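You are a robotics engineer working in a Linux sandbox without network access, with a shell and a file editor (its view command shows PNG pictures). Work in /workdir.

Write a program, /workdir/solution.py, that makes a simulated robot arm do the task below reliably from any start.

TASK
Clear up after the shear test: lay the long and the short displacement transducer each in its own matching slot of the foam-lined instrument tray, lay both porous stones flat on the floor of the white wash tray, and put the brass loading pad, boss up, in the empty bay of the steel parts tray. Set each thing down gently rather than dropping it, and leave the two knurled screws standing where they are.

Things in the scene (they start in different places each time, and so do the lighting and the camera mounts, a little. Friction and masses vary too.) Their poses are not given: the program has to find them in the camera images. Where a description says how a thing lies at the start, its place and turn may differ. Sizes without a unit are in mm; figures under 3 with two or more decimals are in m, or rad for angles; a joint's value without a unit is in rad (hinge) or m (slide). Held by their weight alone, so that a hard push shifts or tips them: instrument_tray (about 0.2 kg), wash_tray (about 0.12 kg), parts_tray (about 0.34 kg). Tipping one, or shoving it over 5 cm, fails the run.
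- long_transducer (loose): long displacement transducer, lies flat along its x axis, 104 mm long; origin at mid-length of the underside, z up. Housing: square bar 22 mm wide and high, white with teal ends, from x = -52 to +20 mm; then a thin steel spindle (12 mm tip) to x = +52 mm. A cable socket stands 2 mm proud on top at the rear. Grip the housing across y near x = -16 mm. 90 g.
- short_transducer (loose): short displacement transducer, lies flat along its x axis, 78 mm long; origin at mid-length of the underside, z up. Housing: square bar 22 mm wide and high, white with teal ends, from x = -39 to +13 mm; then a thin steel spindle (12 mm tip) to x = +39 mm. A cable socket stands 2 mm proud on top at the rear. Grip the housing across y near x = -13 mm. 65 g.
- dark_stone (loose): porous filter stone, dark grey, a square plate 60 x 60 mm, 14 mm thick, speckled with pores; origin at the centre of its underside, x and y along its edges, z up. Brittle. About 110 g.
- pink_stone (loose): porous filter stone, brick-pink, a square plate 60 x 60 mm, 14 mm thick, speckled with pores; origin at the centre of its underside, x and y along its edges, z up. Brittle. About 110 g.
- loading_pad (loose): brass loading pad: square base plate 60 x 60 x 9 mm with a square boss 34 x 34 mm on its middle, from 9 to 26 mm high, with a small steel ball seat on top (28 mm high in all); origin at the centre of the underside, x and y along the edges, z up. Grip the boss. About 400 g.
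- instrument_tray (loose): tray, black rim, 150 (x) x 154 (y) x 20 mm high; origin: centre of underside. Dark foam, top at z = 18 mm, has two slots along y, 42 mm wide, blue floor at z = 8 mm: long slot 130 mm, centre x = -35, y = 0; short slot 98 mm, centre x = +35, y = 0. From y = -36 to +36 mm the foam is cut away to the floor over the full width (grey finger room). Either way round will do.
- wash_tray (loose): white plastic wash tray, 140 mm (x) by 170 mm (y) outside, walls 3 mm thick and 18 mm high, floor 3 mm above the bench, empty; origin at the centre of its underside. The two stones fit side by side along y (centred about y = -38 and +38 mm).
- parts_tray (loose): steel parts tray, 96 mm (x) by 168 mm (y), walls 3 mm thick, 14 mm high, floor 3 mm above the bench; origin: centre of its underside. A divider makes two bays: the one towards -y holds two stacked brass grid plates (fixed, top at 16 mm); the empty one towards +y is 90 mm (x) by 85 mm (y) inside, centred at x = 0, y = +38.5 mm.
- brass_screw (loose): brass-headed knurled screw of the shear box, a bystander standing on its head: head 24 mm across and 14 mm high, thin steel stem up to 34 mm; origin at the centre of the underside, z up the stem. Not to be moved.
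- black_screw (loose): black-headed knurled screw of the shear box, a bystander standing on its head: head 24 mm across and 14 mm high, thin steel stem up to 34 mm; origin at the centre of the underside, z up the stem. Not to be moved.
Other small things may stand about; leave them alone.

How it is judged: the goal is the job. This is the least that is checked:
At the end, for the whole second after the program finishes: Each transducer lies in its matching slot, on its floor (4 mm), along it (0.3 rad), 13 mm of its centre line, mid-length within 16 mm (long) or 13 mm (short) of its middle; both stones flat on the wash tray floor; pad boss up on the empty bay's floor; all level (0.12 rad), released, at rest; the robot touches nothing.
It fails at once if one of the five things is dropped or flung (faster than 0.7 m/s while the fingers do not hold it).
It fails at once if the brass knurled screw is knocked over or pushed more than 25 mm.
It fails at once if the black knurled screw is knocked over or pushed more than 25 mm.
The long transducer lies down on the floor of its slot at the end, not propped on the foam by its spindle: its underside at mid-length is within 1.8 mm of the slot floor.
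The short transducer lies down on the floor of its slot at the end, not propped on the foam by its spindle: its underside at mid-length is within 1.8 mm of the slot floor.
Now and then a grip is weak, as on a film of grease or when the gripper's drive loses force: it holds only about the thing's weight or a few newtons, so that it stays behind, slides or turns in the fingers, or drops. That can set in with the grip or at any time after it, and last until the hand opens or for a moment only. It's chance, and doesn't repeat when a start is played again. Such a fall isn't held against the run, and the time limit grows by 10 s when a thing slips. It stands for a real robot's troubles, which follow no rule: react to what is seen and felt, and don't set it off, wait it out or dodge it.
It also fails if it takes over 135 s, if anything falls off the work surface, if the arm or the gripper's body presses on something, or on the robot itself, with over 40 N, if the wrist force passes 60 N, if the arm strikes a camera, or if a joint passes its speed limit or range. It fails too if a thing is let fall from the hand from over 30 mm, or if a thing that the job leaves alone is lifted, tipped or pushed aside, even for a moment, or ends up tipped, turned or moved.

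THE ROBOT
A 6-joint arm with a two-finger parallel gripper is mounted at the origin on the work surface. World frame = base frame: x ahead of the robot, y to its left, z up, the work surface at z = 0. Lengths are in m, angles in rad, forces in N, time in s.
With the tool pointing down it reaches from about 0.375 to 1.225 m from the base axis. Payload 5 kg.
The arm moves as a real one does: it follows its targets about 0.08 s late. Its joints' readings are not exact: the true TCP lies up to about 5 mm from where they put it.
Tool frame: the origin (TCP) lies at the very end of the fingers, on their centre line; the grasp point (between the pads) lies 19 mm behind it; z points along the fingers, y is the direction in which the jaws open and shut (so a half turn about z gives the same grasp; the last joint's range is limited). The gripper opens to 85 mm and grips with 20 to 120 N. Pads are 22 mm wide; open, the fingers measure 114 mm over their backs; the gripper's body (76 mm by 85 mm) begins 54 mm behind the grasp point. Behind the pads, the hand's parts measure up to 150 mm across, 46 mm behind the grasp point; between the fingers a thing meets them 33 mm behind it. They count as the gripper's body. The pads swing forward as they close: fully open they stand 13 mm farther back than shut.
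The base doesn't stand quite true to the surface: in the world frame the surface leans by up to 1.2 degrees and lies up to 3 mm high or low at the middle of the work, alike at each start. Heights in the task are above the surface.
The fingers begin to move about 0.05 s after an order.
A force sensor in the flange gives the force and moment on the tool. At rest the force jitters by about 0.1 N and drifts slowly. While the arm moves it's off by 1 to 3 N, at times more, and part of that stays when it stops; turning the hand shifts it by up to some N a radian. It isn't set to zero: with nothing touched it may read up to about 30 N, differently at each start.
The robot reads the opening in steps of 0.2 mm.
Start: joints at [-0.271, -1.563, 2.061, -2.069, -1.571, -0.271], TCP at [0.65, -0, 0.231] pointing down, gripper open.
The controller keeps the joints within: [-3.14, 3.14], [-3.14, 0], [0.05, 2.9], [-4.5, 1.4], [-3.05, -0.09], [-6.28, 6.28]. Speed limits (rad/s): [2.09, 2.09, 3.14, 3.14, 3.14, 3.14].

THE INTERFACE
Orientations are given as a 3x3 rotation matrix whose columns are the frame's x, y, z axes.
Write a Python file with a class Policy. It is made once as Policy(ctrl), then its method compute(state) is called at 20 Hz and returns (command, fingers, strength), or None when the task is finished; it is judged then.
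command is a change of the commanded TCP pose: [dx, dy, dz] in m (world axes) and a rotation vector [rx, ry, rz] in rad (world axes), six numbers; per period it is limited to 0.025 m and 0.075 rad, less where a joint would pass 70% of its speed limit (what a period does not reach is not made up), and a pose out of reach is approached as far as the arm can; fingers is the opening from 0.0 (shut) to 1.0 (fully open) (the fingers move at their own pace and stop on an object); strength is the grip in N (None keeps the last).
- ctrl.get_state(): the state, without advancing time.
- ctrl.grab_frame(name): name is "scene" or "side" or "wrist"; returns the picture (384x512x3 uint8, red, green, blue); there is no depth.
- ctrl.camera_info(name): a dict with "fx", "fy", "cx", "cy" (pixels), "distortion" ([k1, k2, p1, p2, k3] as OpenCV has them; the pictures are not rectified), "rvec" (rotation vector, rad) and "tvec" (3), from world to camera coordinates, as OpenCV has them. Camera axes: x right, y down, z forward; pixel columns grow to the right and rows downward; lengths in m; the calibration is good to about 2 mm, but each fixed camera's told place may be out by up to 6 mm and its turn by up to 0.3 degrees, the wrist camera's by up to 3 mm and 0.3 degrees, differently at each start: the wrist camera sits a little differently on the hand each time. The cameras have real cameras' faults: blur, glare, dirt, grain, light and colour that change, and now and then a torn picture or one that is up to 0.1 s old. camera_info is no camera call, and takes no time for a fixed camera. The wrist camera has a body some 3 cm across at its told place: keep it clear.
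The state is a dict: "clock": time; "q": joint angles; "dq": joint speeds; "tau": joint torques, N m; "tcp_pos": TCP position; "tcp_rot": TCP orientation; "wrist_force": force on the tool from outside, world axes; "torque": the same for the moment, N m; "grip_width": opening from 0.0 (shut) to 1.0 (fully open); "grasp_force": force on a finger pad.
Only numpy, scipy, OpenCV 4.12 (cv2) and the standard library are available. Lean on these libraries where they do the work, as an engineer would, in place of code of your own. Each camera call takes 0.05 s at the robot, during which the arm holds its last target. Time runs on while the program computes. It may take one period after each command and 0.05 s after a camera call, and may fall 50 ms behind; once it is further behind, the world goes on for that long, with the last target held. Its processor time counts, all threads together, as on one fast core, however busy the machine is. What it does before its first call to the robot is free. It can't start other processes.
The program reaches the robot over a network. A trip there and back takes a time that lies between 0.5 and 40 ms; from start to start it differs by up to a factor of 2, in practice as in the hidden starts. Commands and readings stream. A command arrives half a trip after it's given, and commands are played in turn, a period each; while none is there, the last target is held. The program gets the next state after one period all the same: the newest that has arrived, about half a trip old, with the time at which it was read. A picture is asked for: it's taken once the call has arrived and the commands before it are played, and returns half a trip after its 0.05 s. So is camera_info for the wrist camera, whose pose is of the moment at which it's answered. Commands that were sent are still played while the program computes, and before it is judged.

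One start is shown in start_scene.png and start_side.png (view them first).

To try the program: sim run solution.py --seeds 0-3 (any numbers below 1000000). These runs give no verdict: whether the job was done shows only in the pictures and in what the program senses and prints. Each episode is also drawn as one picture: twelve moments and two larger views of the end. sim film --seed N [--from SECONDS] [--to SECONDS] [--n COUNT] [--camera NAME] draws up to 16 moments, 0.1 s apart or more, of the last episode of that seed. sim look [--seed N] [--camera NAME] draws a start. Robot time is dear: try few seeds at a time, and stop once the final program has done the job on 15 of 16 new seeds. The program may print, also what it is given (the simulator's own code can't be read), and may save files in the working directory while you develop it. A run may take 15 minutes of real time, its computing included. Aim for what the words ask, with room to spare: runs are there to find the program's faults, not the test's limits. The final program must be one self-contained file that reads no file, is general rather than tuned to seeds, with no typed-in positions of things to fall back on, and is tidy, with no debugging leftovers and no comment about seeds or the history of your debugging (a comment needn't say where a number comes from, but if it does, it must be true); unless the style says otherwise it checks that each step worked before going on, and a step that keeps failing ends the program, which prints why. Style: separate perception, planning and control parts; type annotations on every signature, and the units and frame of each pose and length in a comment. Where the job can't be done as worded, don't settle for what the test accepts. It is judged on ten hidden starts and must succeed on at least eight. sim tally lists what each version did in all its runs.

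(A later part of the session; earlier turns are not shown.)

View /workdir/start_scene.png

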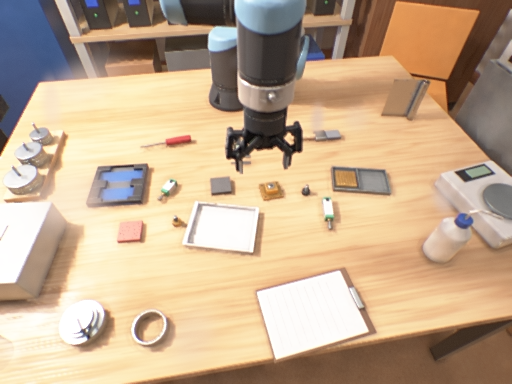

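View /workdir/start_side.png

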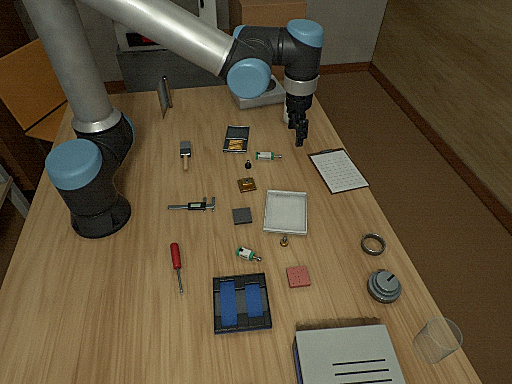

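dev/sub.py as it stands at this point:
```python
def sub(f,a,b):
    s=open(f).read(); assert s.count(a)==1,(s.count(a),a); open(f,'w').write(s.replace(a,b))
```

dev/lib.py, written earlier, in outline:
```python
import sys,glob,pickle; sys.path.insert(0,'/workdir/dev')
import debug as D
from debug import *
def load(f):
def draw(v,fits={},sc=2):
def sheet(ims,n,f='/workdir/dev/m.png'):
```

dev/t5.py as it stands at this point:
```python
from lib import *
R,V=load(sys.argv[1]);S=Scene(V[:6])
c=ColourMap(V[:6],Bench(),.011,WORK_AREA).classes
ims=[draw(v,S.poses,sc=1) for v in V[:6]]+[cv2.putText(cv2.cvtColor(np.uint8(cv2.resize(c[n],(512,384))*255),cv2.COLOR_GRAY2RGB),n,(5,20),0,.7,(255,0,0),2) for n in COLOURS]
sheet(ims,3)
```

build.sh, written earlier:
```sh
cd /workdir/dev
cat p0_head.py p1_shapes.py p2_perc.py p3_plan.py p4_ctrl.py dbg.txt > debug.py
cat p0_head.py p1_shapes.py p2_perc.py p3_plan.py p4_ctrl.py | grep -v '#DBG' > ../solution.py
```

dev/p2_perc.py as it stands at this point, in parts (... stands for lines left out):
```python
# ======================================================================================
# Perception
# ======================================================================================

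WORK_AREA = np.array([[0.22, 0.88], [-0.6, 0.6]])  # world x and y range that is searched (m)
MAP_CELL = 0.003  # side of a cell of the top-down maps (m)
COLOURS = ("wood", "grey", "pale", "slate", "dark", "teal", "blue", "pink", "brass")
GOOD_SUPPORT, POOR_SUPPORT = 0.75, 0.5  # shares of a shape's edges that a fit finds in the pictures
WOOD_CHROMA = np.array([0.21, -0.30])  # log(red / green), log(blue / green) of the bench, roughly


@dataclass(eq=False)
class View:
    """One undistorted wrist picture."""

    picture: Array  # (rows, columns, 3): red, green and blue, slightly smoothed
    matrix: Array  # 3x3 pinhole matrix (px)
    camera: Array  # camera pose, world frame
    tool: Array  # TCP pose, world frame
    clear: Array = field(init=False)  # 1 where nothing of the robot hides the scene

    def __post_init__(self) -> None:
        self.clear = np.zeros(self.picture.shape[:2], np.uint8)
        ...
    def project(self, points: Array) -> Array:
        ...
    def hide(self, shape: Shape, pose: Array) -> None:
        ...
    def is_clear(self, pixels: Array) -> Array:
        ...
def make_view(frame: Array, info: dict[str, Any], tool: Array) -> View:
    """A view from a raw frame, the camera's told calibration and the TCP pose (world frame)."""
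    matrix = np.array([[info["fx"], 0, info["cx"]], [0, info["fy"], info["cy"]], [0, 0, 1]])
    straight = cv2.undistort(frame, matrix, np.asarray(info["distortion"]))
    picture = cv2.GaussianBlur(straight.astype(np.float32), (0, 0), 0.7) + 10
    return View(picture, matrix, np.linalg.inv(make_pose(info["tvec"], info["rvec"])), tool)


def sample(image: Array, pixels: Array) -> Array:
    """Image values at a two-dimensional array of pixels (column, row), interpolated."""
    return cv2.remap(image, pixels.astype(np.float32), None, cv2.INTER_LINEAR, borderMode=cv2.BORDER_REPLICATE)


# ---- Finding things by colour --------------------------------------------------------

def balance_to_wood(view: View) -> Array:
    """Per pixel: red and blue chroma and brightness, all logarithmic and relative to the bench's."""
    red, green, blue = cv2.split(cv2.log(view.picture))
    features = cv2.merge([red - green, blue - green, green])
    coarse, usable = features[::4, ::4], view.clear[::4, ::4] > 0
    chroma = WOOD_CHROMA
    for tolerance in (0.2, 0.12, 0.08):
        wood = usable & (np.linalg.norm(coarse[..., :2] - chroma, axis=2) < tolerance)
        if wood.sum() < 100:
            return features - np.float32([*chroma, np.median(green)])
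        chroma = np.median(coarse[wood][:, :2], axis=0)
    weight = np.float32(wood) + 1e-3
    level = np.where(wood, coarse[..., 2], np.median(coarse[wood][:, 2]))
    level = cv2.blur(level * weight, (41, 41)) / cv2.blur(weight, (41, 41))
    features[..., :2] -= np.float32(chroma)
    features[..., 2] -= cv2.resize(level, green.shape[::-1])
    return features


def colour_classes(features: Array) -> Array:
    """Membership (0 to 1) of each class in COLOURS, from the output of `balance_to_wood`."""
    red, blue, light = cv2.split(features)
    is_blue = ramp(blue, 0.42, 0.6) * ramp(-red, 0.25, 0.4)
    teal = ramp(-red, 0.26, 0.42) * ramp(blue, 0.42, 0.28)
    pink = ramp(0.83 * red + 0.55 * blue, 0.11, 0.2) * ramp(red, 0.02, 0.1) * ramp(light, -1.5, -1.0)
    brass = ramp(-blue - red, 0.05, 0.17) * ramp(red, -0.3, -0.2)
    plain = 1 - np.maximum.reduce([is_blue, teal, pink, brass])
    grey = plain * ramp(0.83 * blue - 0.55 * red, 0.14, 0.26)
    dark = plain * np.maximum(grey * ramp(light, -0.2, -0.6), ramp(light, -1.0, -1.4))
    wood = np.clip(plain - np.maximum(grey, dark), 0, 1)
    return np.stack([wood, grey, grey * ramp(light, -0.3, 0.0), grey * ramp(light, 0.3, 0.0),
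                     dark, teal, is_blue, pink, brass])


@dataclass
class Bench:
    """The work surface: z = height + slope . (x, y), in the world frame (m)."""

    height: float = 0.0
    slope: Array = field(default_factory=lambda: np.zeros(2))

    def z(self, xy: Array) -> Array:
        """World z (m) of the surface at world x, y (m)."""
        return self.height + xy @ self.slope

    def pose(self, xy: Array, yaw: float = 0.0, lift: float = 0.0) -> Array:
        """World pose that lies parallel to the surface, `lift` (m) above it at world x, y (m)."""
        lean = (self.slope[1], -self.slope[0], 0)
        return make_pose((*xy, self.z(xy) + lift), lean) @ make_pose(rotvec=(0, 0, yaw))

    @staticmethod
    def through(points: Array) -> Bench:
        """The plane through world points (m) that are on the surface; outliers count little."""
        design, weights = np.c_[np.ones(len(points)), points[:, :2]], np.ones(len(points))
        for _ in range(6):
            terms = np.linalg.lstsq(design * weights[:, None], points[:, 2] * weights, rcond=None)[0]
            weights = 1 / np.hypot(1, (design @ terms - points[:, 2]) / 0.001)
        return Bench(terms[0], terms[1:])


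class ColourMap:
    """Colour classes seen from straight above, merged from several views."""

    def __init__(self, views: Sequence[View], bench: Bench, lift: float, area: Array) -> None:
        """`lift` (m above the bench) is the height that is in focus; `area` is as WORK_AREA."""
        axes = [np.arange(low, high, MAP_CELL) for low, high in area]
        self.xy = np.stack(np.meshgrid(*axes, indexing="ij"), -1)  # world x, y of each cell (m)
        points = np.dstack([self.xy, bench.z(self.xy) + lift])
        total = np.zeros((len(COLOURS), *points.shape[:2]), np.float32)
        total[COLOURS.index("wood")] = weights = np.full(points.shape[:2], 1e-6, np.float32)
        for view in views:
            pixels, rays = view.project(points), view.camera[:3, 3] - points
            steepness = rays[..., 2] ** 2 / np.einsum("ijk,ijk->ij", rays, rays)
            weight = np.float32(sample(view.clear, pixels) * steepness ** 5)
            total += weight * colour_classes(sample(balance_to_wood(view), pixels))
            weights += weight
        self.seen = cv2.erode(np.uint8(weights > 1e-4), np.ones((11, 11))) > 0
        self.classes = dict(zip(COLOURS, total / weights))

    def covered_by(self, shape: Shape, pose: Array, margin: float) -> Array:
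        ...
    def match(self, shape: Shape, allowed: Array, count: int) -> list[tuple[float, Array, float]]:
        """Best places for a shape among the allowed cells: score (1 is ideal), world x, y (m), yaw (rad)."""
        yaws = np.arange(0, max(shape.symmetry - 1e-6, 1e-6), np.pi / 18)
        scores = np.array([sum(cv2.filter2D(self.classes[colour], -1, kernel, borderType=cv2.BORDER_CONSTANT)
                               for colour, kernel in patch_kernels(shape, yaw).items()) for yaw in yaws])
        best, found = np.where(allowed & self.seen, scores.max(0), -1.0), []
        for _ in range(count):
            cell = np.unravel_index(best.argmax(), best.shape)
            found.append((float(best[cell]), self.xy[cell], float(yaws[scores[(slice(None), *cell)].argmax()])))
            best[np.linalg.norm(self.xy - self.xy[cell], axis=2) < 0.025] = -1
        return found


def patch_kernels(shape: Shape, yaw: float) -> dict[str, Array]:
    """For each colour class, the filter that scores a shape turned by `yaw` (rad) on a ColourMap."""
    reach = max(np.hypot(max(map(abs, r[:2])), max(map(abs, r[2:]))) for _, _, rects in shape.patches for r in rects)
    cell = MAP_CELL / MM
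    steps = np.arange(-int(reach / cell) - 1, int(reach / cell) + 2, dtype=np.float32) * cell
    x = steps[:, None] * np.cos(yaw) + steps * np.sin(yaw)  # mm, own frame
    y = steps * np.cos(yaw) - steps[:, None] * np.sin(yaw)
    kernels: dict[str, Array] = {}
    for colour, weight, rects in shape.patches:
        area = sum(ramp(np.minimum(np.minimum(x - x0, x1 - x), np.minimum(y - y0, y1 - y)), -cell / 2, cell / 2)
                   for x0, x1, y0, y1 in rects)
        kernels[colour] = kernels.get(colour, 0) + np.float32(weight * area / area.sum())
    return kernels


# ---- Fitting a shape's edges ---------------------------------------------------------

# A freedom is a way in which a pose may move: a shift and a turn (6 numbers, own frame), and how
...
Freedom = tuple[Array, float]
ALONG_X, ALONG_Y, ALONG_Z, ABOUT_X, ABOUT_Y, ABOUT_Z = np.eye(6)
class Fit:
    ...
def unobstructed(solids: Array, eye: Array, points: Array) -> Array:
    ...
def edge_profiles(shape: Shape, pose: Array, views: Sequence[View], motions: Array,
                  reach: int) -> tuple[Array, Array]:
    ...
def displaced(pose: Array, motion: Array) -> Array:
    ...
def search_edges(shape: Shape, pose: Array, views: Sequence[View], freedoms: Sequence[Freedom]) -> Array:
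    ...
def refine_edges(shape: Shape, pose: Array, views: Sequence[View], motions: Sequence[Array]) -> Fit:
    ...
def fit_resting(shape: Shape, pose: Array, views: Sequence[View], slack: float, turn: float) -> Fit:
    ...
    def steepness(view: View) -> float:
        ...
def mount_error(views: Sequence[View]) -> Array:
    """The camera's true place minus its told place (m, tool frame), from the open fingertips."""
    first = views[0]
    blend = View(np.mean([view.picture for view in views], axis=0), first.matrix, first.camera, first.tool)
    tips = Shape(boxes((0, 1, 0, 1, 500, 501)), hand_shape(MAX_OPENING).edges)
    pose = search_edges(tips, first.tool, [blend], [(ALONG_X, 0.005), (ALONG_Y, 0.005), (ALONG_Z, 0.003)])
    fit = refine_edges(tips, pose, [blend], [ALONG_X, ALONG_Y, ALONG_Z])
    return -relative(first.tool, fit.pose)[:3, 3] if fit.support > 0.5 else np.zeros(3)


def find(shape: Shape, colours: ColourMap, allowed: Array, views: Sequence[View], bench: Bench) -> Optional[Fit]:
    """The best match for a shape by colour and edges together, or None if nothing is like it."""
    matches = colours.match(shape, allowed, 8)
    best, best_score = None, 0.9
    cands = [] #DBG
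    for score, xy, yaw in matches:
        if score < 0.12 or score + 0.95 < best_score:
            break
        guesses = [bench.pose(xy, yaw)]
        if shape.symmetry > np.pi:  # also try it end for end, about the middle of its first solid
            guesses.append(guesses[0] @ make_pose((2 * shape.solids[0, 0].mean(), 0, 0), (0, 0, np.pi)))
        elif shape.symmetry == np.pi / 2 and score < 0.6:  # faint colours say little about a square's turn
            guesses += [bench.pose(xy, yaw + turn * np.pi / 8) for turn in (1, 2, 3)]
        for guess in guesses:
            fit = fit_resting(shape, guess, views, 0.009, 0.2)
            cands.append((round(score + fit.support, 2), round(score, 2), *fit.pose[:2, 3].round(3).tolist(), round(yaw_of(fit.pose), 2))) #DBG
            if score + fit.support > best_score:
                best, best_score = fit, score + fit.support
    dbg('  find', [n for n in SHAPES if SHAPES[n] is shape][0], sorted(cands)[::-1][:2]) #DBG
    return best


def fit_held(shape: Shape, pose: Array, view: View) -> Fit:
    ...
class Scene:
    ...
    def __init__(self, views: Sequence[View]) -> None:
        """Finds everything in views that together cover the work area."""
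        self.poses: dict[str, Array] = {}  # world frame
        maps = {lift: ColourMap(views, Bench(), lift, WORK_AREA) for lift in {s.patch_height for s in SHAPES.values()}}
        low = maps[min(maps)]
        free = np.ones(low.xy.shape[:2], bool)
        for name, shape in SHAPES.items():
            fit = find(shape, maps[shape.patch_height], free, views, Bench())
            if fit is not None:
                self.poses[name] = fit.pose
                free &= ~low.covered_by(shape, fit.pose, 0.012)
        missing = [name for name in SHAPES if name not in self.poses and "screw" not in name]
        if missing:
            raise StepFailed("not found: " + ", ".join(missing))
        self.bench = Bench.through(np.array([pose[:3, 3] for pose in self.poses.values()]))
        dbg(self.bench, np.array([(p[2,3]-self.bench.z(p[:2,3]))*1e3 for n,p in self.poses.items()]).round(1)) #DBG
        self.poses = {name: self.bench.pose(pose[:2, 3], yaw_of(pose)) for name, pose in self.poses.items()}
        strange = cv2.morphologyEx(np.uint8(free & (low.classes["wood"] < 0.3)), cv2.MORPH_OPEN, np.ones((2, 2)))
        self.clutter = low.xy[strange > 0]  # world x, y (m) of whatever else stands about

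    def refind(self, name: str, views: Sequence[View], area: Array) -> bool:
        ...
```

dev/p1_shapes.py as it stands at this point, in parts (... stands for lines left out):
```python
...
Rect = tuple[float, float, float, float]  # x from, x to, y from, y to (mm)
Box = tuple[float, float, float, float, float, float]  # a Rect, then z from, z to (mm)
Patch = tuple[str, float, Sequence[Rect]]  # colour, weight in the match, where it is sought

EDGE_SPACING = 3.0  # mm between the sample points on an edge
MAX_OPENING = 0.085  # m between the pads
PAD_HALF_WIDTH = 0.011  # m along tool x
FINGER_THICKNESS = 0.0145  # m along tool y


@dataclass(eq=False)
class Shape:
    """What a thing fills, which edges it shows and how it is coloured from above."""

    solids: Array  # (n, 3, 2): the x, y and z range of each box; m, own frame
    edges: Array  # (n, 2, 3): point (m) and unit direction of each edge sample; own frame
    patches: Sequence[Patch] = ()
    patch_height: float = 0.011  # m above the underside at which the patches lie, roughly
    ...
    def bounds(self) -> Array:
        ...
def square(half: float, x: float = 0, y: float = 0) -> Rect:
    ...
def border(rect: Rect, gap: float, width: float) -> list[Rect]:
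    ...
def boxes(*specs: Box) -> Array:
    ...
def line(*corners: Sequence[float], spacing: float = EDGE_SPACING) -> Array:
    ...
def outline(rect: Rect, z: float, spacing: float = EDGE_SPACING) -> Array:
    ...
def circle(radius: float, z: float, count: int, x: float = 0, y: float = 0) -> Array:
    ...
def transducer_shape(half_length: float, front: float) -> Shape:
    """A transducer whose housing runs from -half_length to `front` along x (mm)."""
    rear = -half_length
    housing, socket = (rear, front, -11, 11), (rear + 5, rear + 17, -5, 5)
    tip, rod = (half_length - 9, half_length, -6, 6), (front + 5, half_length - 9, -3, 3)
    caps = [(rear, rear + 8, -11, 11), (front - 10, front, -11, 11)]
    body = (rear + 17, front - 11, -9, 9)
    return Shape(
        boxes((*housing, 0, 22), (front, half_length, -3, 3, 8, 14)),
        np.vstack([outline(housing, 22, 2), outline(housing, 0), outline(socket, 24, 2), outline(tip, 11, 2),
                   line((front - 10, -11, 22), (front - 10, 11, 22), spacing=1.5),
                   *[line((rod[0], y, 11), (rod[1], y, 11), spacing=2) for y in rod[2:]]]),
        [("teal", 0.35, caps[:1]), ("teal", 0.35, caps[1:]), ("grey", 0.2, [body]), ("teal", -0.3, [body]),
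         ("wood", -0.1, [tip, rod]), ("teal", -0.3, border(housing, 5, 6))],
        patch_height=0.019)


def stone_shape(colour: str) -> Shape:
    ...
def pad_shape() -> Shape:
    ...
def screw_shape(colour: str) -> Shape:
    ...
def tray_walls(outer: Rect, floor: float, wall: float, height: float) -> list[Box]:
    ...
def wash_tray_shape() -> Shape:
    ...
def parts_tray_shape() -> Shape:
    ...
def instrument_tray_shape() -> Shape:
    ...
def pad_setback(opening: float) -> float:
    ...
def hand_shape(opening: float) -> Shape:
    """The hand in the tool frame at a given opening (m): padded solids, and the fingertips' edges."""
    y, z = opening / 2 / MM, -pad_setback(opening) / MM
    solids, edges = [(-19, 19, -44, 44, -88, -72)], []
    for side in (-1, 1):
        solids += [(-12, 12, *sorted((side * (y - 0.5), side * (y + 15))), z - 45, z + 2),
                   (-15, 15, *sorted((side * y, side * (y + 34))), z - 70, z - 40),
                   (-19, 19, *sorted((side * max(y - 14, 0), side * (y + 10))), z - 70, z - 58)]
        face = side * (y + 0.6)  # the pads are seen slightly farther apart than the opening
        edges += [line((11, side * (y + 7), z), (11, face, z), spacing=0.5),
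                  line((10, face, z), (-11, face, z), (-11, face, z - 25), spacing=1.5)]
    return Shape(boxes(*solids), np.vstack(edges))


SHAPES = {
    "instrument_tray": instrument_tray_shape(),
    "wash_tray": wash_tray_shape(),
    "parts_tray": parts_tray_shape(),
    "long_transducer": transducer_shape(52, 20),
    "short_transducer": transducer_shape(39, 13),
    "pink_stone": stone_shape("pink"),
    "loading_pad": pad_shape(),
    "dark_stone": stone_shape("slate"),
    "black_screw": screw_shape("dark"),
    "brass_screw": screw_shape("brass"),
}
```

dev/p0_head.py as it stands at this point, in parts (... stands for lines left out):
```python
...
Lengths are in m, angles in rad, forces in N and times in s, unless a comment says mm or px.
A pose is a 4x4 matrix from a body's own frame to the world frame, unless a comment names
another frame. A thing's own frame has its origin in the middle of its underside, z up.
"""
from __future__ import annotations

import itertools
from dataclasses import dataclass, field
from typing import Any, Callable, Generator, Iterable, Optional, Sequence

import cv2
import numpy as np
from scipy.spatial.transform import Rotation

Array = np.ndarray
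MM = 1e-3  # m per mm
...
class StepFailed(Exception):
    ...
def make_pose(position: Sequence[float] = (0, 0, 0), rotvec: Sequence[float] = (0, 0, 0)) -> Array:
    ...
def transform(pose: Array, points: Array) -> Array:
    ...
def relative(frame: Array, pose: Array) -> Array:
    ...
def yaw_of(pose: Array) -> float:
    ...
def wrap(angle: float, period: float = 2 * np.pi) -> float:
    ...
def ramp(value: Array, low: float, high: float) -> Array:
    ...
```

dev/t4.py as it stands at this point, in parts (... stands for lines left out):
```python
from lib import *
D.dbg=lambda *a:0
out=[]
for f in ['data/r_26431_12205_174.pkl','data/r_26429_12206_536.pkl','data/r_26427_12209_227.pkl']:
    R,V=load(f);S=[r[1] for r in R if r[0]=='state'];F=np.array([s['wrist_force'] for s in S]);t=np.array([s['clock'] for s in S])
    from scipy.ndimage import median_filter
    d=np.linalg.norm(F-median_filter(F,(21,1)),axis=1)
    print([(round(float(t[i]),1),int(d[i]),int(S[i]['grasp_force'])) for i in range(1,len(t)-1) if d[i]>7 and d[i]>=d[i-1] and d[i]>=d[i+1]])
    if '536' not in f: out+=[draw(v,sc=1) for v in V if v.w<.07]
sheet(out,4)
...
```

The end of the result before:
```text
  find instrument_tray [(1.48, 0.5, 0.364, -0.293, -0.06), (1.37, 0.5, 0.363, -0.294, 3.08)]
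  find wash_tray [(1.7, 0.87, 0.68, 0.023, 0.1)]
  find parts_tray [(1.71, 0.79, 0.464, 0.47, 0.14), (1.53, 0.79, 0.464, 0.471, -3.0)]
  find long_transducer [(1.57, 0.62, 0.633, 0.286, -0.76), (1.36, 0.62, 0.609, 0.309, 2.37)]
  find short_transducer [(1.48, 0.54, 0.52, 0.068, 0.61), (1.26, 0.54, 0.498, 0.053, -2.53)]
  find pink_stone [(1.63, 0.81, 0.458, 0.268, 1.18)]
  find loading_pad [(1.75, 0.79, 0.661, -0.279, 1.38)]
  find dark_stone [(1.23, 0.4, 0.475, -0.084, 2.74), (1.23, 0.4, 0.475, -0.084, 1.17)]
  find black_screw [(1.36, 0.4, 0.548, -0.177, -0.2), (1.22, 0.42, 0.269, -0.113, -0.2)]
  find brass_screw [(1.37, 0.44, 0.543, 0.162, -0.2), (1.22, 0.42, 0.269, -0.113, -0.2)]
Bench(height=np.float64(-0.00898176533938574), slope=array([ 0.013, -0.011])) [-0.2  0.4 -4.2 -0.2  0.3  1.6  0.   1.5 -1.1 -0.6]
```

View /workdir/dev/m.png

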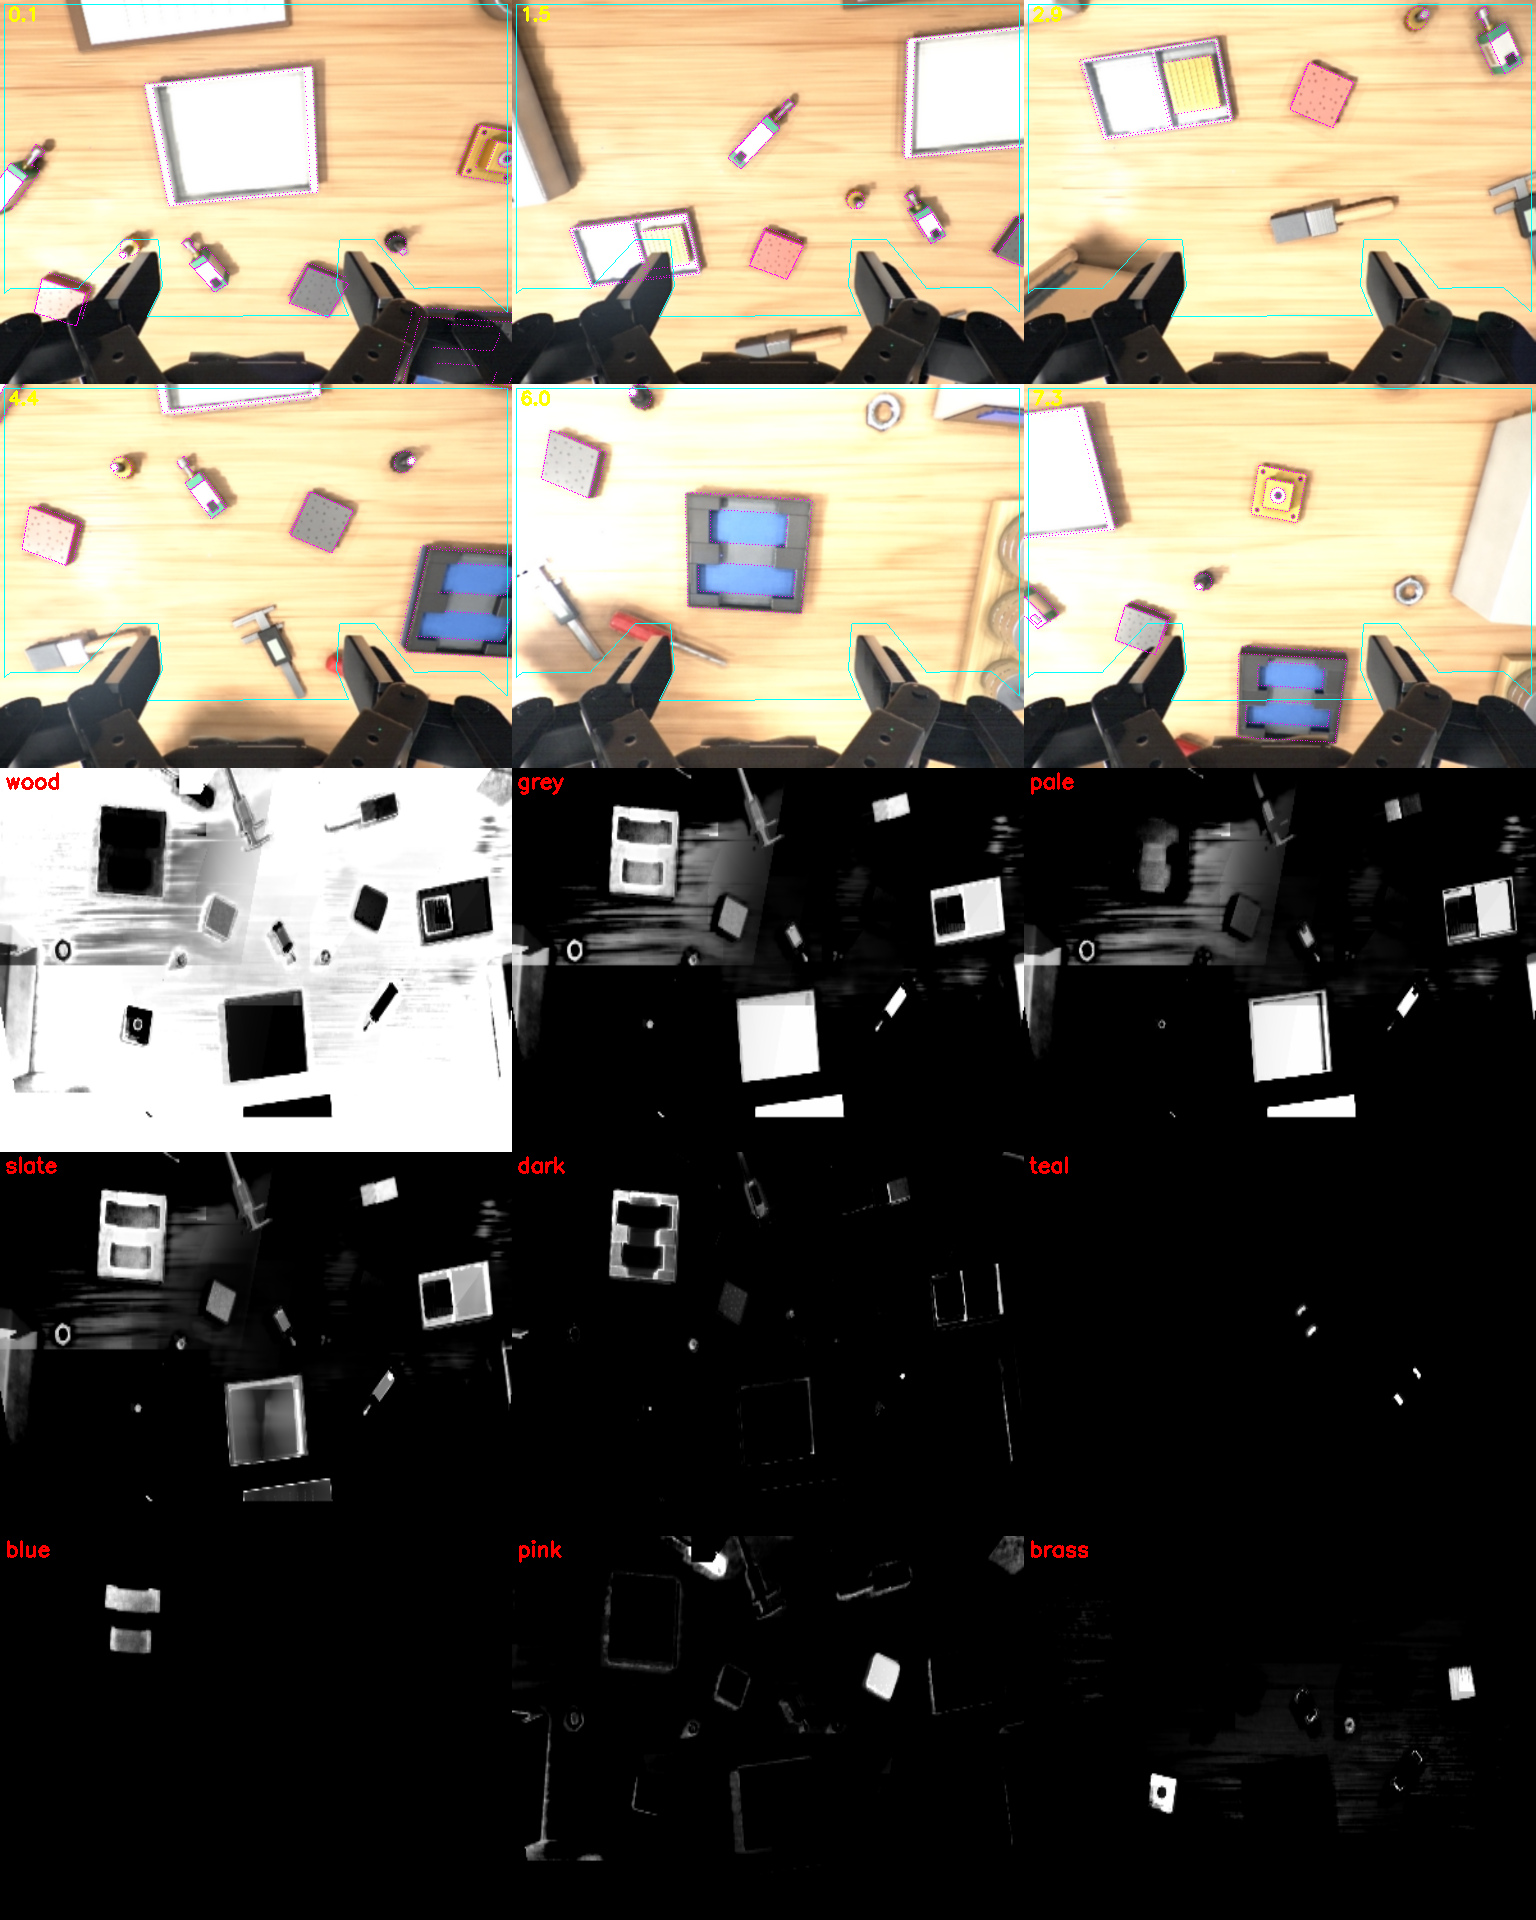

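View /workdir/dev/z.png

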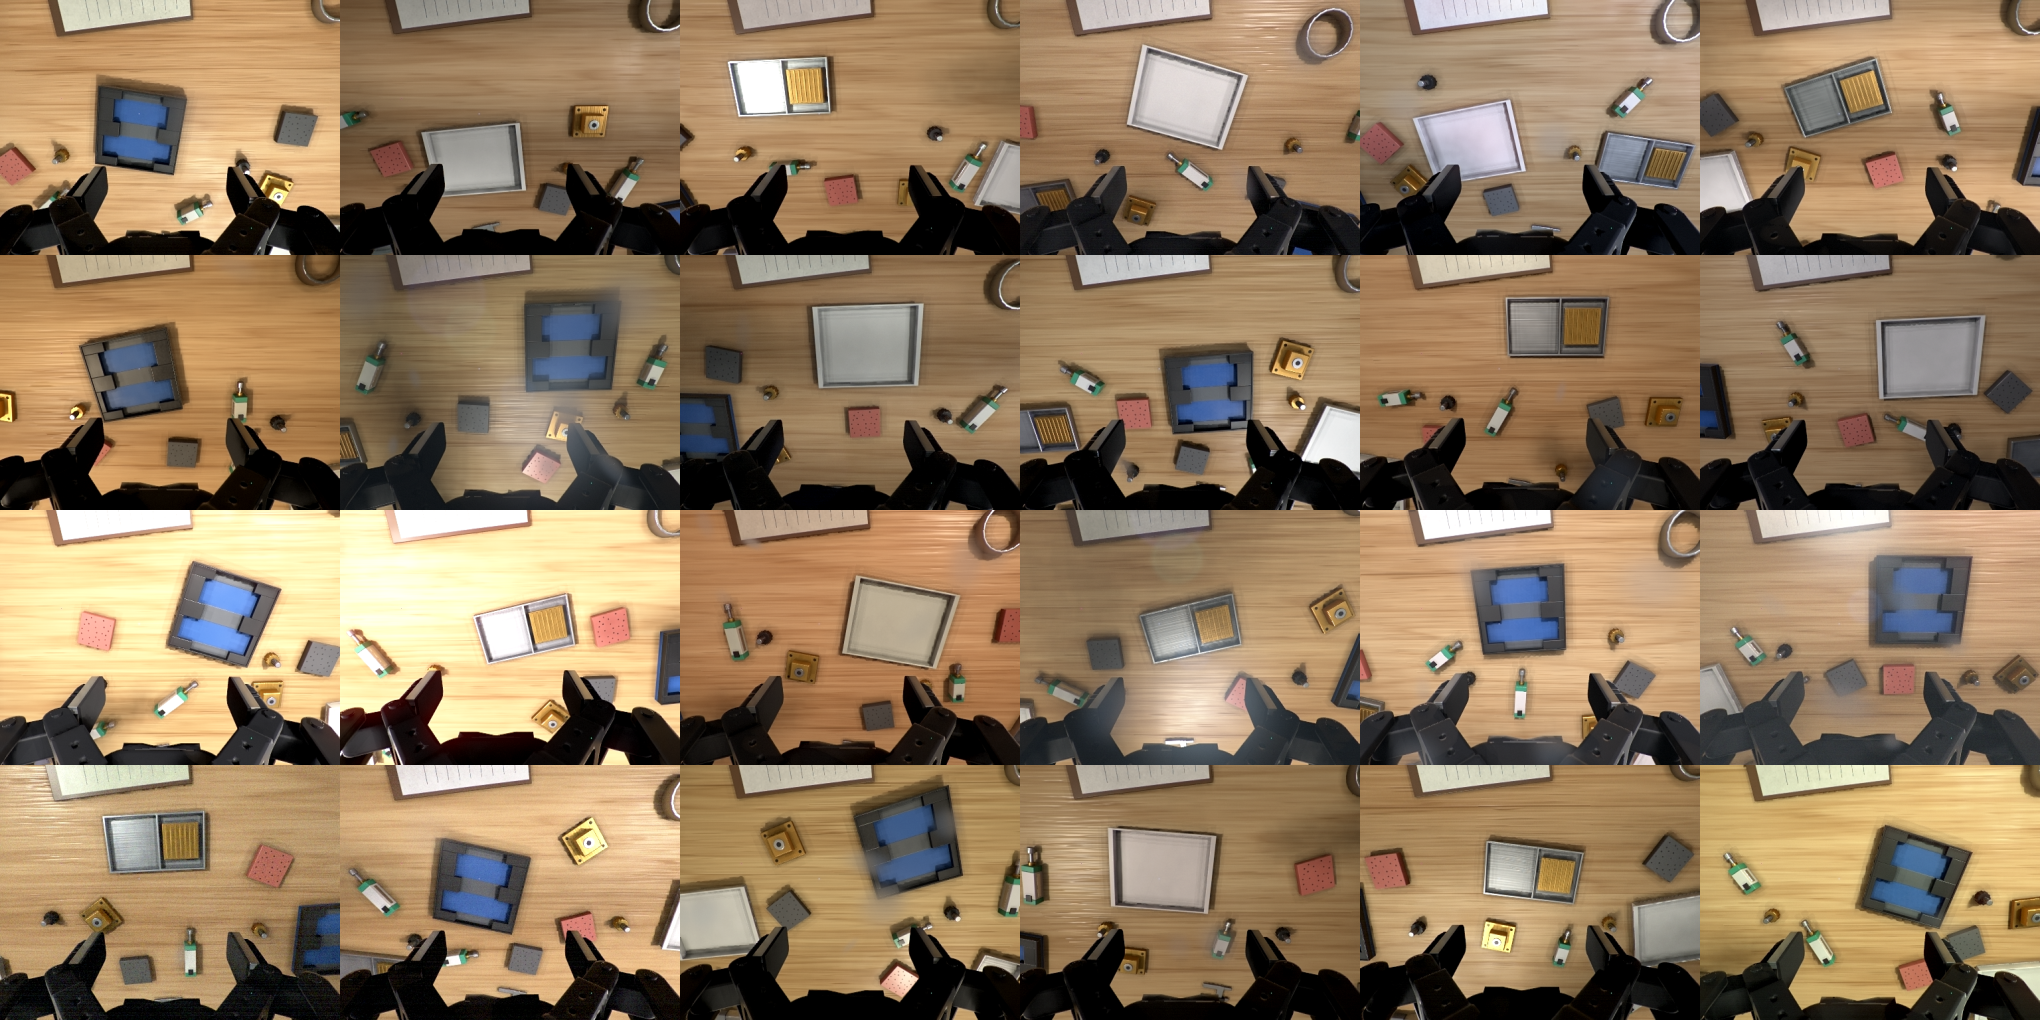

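```bash
cd /workdir; for s in $(seq 35 70); do sim look --seed $s --camera wrist; done | cut -d' ' -f2 >> dev/l.txt; cd dev; python3 - <<'E'
from sub import sub
f='p2_perc.py'
s=open(f).read()
a=s.index("def balance_to_wood");b=s.index("@dataclass\nclass Bench")
s=s[:a]+'''def local_mean(values: Array, mask: Array, default: Array) -> Array:
    """Smooth average of the masked values around each pixel; it tends to `default` where there are none."""
    weight = np.float32(mask)[..., None]
    total = cv2.blur(cv2.blur(np.dstack([values * weight, weight]), (21, 21)), (21, 21))
    return (total[..., :-1] + 0.03 * np.float32(default)) / (total[..., -1:] + 0.03)


def wood_reference(features: Array, usable: Array, chroma: Array) -> Array:
    """The bench's own chroma and brightness around each pixel, from a first guess at its chroma."""
    reference = np.float32([*chroma, np.median(features[..., 2])])
    for tolerance in (0.25, 0.15, 0.1):
        wood = usable & (np.linalg.norm(features[..., :2] - reference[:2], axis=2) < tolerance)
        if wood.sum() > 150:
            reference = np.median(features[wood], axis=0)
    local = reference
    for _ in range(3):
        wood = usable & (np.linalg.norm((features - local) * (1, 1, 0.15), axis=2) < 0.08)
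        local = local_mean(features, wood, reference)
    return local


def balance_to_wood(view: View) -> Array:
    """Per pixel: red and blue chroma and brightness, all logarithmic and relative to the bench's."""
    red, green, blue = cv2.split(cv2.log(view.picture))
    features = cv2.merge([red - green, blue - green, green])
    coarse, usable, burnt = features[::4, ::4], view.clear[::4, ::4] > 0, view.burnt[::4, ::4]
    reference = wood_reference(coarse, usable & ~burnt, WOOD_CHROMA)
    if burnt[usable].mean() < 0.3:
        return features - cv2.resize(reference, green.shape[::-1])
    # Overexposed: the burnt-out parts of the bench have a paler colour of their own.
    pale = wood_reference(coarse, usable & burnt, np.median(coarse[usable & burnt], axis=0)[:2])
    reference[..., 2] = pale[..., 2]
    return np.where(view.burnt[..., None], 1.4 * (features - cv2.resize(pale, green.shape[::-1])),
                    features - cv2.resize(reference, green.shape[::-1]))


def map_channels(features: Array) -> Array:
    """The CHANNELS of a top-down picture that holds the output of `balance_to_wood`.

    Colour classes run from 0 to 1; the last two channels are the cosine and sine of twice the
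    direction across an edge, times the edge's strength (0 to 1)."""
    red, blue, light = cv2.split(features)
    is_blue = ramp(blue, 0.38, 0.56) * ramp(-red, 0.25, 0.4)
    teal = ramp(-red, 0.26, 0.42) * ramp(blue, 0.42, 0.28)
    pink = ramp(0.83 * red + 0.55 * blue, 0.11, 0.2) * ramp(red, 0.02, 0.1) * ramp(light, -1.7, -1.2)
    brass = ramp(-blue - red, 0.05, 0.17) * ramp(red, -0.3, -0.2)
    plain = 1 - np.maximum.reduce([is_blue, teal, pink, brass])
    grey = plain * ramp(0.83 * blue - 0.55 * red, 0.12, 0.24)
    dark = plain * np.maximum(grey * ramp(light, -0.2, -0.6), ramp(light, -1.2, -1.6))
    wood = np.clip(plain - np.maximum(grey, dark), 0, 1)
    pale, slate = grey * ramp(light, -0.3, 0.0), grey * ramp(light, 0.3, 0.0)
    gx, gy = (cv2.Sobel(features * np.float32((2, 2, 1)), -1, 1 - k, k, scale=1 / 8) for k in (1, 0))
    xx, xy, yy = (np.einsum("ijk,ijk->ij", *pair) for pair in ((gx, gx), (gx, gy), (gy, gy)))
    energy = xx + yy + 0.07 ** 2
    return np.stack([wood, grey, pale, slate, dark, teal, is_blue, pink, brass, (xx - yy) / energy, 2 * xy / energy])


'''+s[b:]
s=s.replace('COLOURS = ("wood", "grey", "pale", "slate", "dark", "teal", "blue", "pink", "brass")','CHANNELS = ("wood", "grey", "pale", "slate", "dark", "teal", "blue", "pink", "brass", "edge_cos", "edge_sin")')
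s=s.replace("COLOURS","CHANNELS").replace("colour_classes(","map_channels(").replace("ColourMap","TopView").replace("self.classes","self.channels").replace("low.classes","low.channels")
open(f,'w').write(s)
sub(f,"""    matrix: Array  # 3x3""","""    burnt: Array  # true where the picture is overexposed
    matrix: Array  # 3x3""")
sub(f,"""    straight = cv2.undistort(frame, matrix, np.asarray(info["distortion"]))
    picture = cv2.GaussianBlur(straight.astype(np.float32), (0, 0), 0.7) + 10
    return View(picture, matrix,""","""    picture = cv2.GaussianBlur(np.float32(cv2.undistort(frame, matrix, np.asarray(info["distortion"]))), (0, 0), 0.7)
    haze = np.float32(0.6 * np.percentile(frame[::4, ::4], 5, axis=(0, 1)))  # the hand is black
    return View(np.maximum(picture - haze, 0) + 12, picture[..., 0] > 245, matrix,
               """)
sub(f,"View(np.mean([view.picture for view in views], axis=0), first.matrix, first.camera, first.tool)","replace(first, picture=np.mean([view.picture for view in views], axis=0))")
sub(f,"""        kernels[colour] = kernels.get(colour, 0) + np.float32(weight * area / area.sum())
""","""        kernels[colour] = kernels.get(colour, 0) + np.float32(weight * area / area.sum())
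    tops = shape.edges[shape.edges[:, 0, 2] > 0] @ make_pose(rotvec=(0, 0, yaw))[:3, :3].T
    rows, columns = (np.exp(-0.5 * ((steps[:, None] - tops[:, 0, k] / MM) / (0.6 * cell)) ** 2) for k in (0, 1))
    across = 2 * np.arctan2(tops[:, 1, 0], -tops[:, 1, 1])
    for channel, part in (("edge_cos", np.cos(across)), ("edge_sin", np.sin(across))):
        kernels[channel] = np.float32(EDGE_WEIGHT * (rows * part) @ columns.T / (rows @ columns.T).sum())
""")
sub(f,"GOOD_SUPPORT, POOR","EDGE_WEIGHT = 0.7  # of the edges in a top-down match, against 1 for the colours\nGOOD_SUPPORT, POOR")
sub(f,'"""For each colour class, the filter','"""For each channel, the filter')
sub(f,'"""Colour classes seen from straight above','"""Colour classes and edges as seen from straight above')
sub(f,"score (1 is ideal), ","score, ")
sub(f,"best, best_score = None, 0.9","best, best_score = None, 1.15")
sub(f,"score < 0.12 or score + 0.95 < best_score","score + 0.95 < best_score")
sub(f,"""        elif shape.symmetry == np.pi / 2 and score < 0.6:  # faint colours say little about a square's turn
            guesses += [bench.pose(xy, yaw + turn * np.pi / 8) for turn in (1, 2, 3)]
""","")
sub('p0_head.py',"dataclass, field","dataclass, field, replace")
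f='p1_shapes.py'
sub(f,"[(-19, 19, -44, 44, -88, -72)], []","[(-30, 16, -44, 44, -78, -73)], []")
sub(f,"(side * (y - 0.5), side * (y + 15))), z - 45, z + 2)","(side * (y + 1.5), side * (y + 15))), z - 45, z + 1)")
sub(f,"""(-15, 15, *sorted((side * y, side * (y + 34))), z - 70, z - 40),
                   (-19, 19, *sorted((side * max(y - 14, 0), side * (y + 10))), z - 70, z - 58)]""","""(-15, 15, *sorted((side * (y + 1.5), side * (y + 34))), z - 70, z - 40),
                   (-17, 17, *sorted((side * max(y - 10, 8), side * (y + 10))), z - 70, z - 60)]""")
sub(f,"outline(housing, 22, 2), outline","outline(top, 22, 2), outline")
sub(f,"    tip, rod =","    top = (rear + 0.3, front - 0.3, -10.7, 10.7)  # inside the rounded edges\n    tip, rod =")
E
sh build.sh; cd ..; sed -i 's/ColourMap/TopView/;s/\.classes/.channels/;s/COLOURS/CHANNELS/' dev/t5.py
cat > dev/t6.py <<'E'
from lib import *
R,V=load('data/r_26431_12205_174.pkl');r=[r for r in R if r[0]=='view'][0]
ims=[];D.dbg=lambda *a:0
A=np.array([[.42,.86],[-.36,.36]])
for k,f in enumerate(open('dev/l.txt').read().split()):
    v=make_view(cv2.imread(f)[...,::-1].copy(),r[2],V[0].tool);v.t=k+11
    e=mount_error([v]);v.camera[:3,3]+=v.tool[:3,:3]@e;v.hide(hand_shape(.085),v.tool)
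    b=Bench(-.008,np.array([.012,-.014]))
    maps={h:TopView([v],b,h,A) for h in(.011,.019)};free=np.ones(maps[.011].seen.shape,bool);P={};sc={}
    for n,s in SHAPES.items():
        got=[];D.dbg=lambda *a:got.append(a)
        fit=find(s,maps[s.patch_height],free,[v],b)
        if fit and got[0][2][0][0]>1.3: P[n]=fit.pose;sc[n]=got[0][2][0][0];free&=~maps[.011].covered_by(s,fit.pose,.012)
    im=draw(v,P,1)
    for n,p in P.items(): cv2.putText(im,f'{n[:4]} {sc[n]}',tuple((v.project(p[:3,3])+(-30,-22)).astype(int).tolist()),0,.5,(0,0,255),2)
    ims.append(im[:340])
for i in range(3): sheet(ims[20*i:20*i+20],4,f'dev/s{i}.png')
E
OMP_NUM_THREADS=1 python3 dev/t6.py; for f in data/r_264*; do python3 dev/t5.py $f; done;  python3 dev/t5.py data/r_26431_12205_174.pkl >/dev/null
```

View /workdir/dev/s0.png

```text
  find instrument_tray [(2.39, 1.41, 0.466, 0.265, 0.06), (2.28, 1.41, 0.466, 0.265, -3.09)]
  find wash_tray [(2.37, 1.44, 0.643, -0.099, 0.13)]
  find parts_tray [(2.38, 1.39, 0.49, -0.389, 0.27), (2.16, 1.39, 0.49, -0.389, -2.88)]
  find long_transducer [(2.05, 1.08, 0.582, 0.042, 0.42), (1.84, 1.08, 0.553, 0.029, -2.72)]
  find short_transducer [(2.02, 1.07, 0.426, -0.105, -1.28), (1.8, 1.07, 0.418, -0.079, 1.86)]
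  find pink_stone [(2.41, 1.48, 0.641, 0.29, 0.25)]
  find loading_pad [(2.16, 1.18, 0.468, 0.107, 1.34)]
  find dark_stone [(2.48, 1.51, 0.625, -0.263, 1.4)]
  find black_screw [(2.17, 1.17, 0.536, -0.175, -0.2)]
  find brass_screw [(1.94, 0.95, 0.599, 0.151, -0.2)]
Bench(height=np.float64(-0.0050208200651449125), slope=array([ 0.008, -0.011])) [-0.1  0.3 -0.6  0.1  1.1  0.   0.2  0.4 -0.6 -1.8]
  find instrument_tray [(2.32, 1.35, 0.418, 0.398, 0.14), (2.25, 1.35, 0.419, 0.398, -3.0)]
  find wash_tray [(2.34, 1.38, 0.629, -0.1, 0.29)]
  find parts_tray [(2.48, 1.49, 0.434, -0.451, 0.17), (2.31, 1.49, 0.434, -0.451, -2.97)]
  find long_transducer [(2.04, 1.06, 0.487, -0.246, 1.3), (1.82, 1.06, 0.479, -0.277, -1.84)]
  find short_transducer [(1.91, 0.96, 0.566, 0.068, -0.13), (1.67, 0.96, 0.54, 0.072, 3.0)]
  find pink_stone [(2.33, 1.45, 0.52, 0.198, 1.36)]
  find loading_pad [(2.1, 1.16, 0.666, 0.186, 1.4)]
  find dark_stone [(2.48, 1.49, 0.566, -0.336, 1.28)]
  find black_screw [(1.9, 0.91, 0.597, 0.207, -0.2)]
  find brass_screw [(1.8, 0.89, 0.42, -0.198, -0.2)]
Bench(height=np.float64(-0.009066873091757667), slope=array([ 0.015, -0.015])) [-0.4 -0.4  0.   0.5  0.6  0.7  0.3 -0.4 -1.3 -6.6]
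  find instrument_tray [(2.29, 1.3, 0.364, -0.294, -0.07), (2.18, 1.3, 0.363, -0.294, 3.08)]
  find wash_tray [(2.15, 1.31, 0.68, 0.023, 0.1)]
  find parts_tray [(2.32, 1.39, 0.464, 0.47, 0.14), (2.13, 1.39, 0.464, 0.47, -3.0)]
  find long_transducer [(2.01, 1.06, 0.633, 0.286, -0.76), (1.79, 1.06, 0.611, 0.308, 2.37)]
  find short_transducer [(1.99, 1.03, 0.52, 0.068, 0.61), (1.77, 1.03, 0.498, 0.053, -2.53)]
  find pink_stone [(2.19, 1.33, 0.458, 0.268, 1.18)]
  find loading_pad [(2.45, 1.48, 0.661, -0.279, 1.38)]
  find dark_stone [(2.3, 1.44, 0.475, -0.084, 1.17)]
  find black_screw [(2.02, 1.06, 0.548, -0.177, -0.2)]
  find brass_screw [(1.95, 1.0, 0.543, 0.162, -0.2)]
Bench(height=np.float64(-0.006921099268289719), slope=array([ 0.01 , -0.012])) [-0.1  0.6 -4.5 -0.1  0.1  1.2 -0.   0.8 -1.3 -0.7]
```

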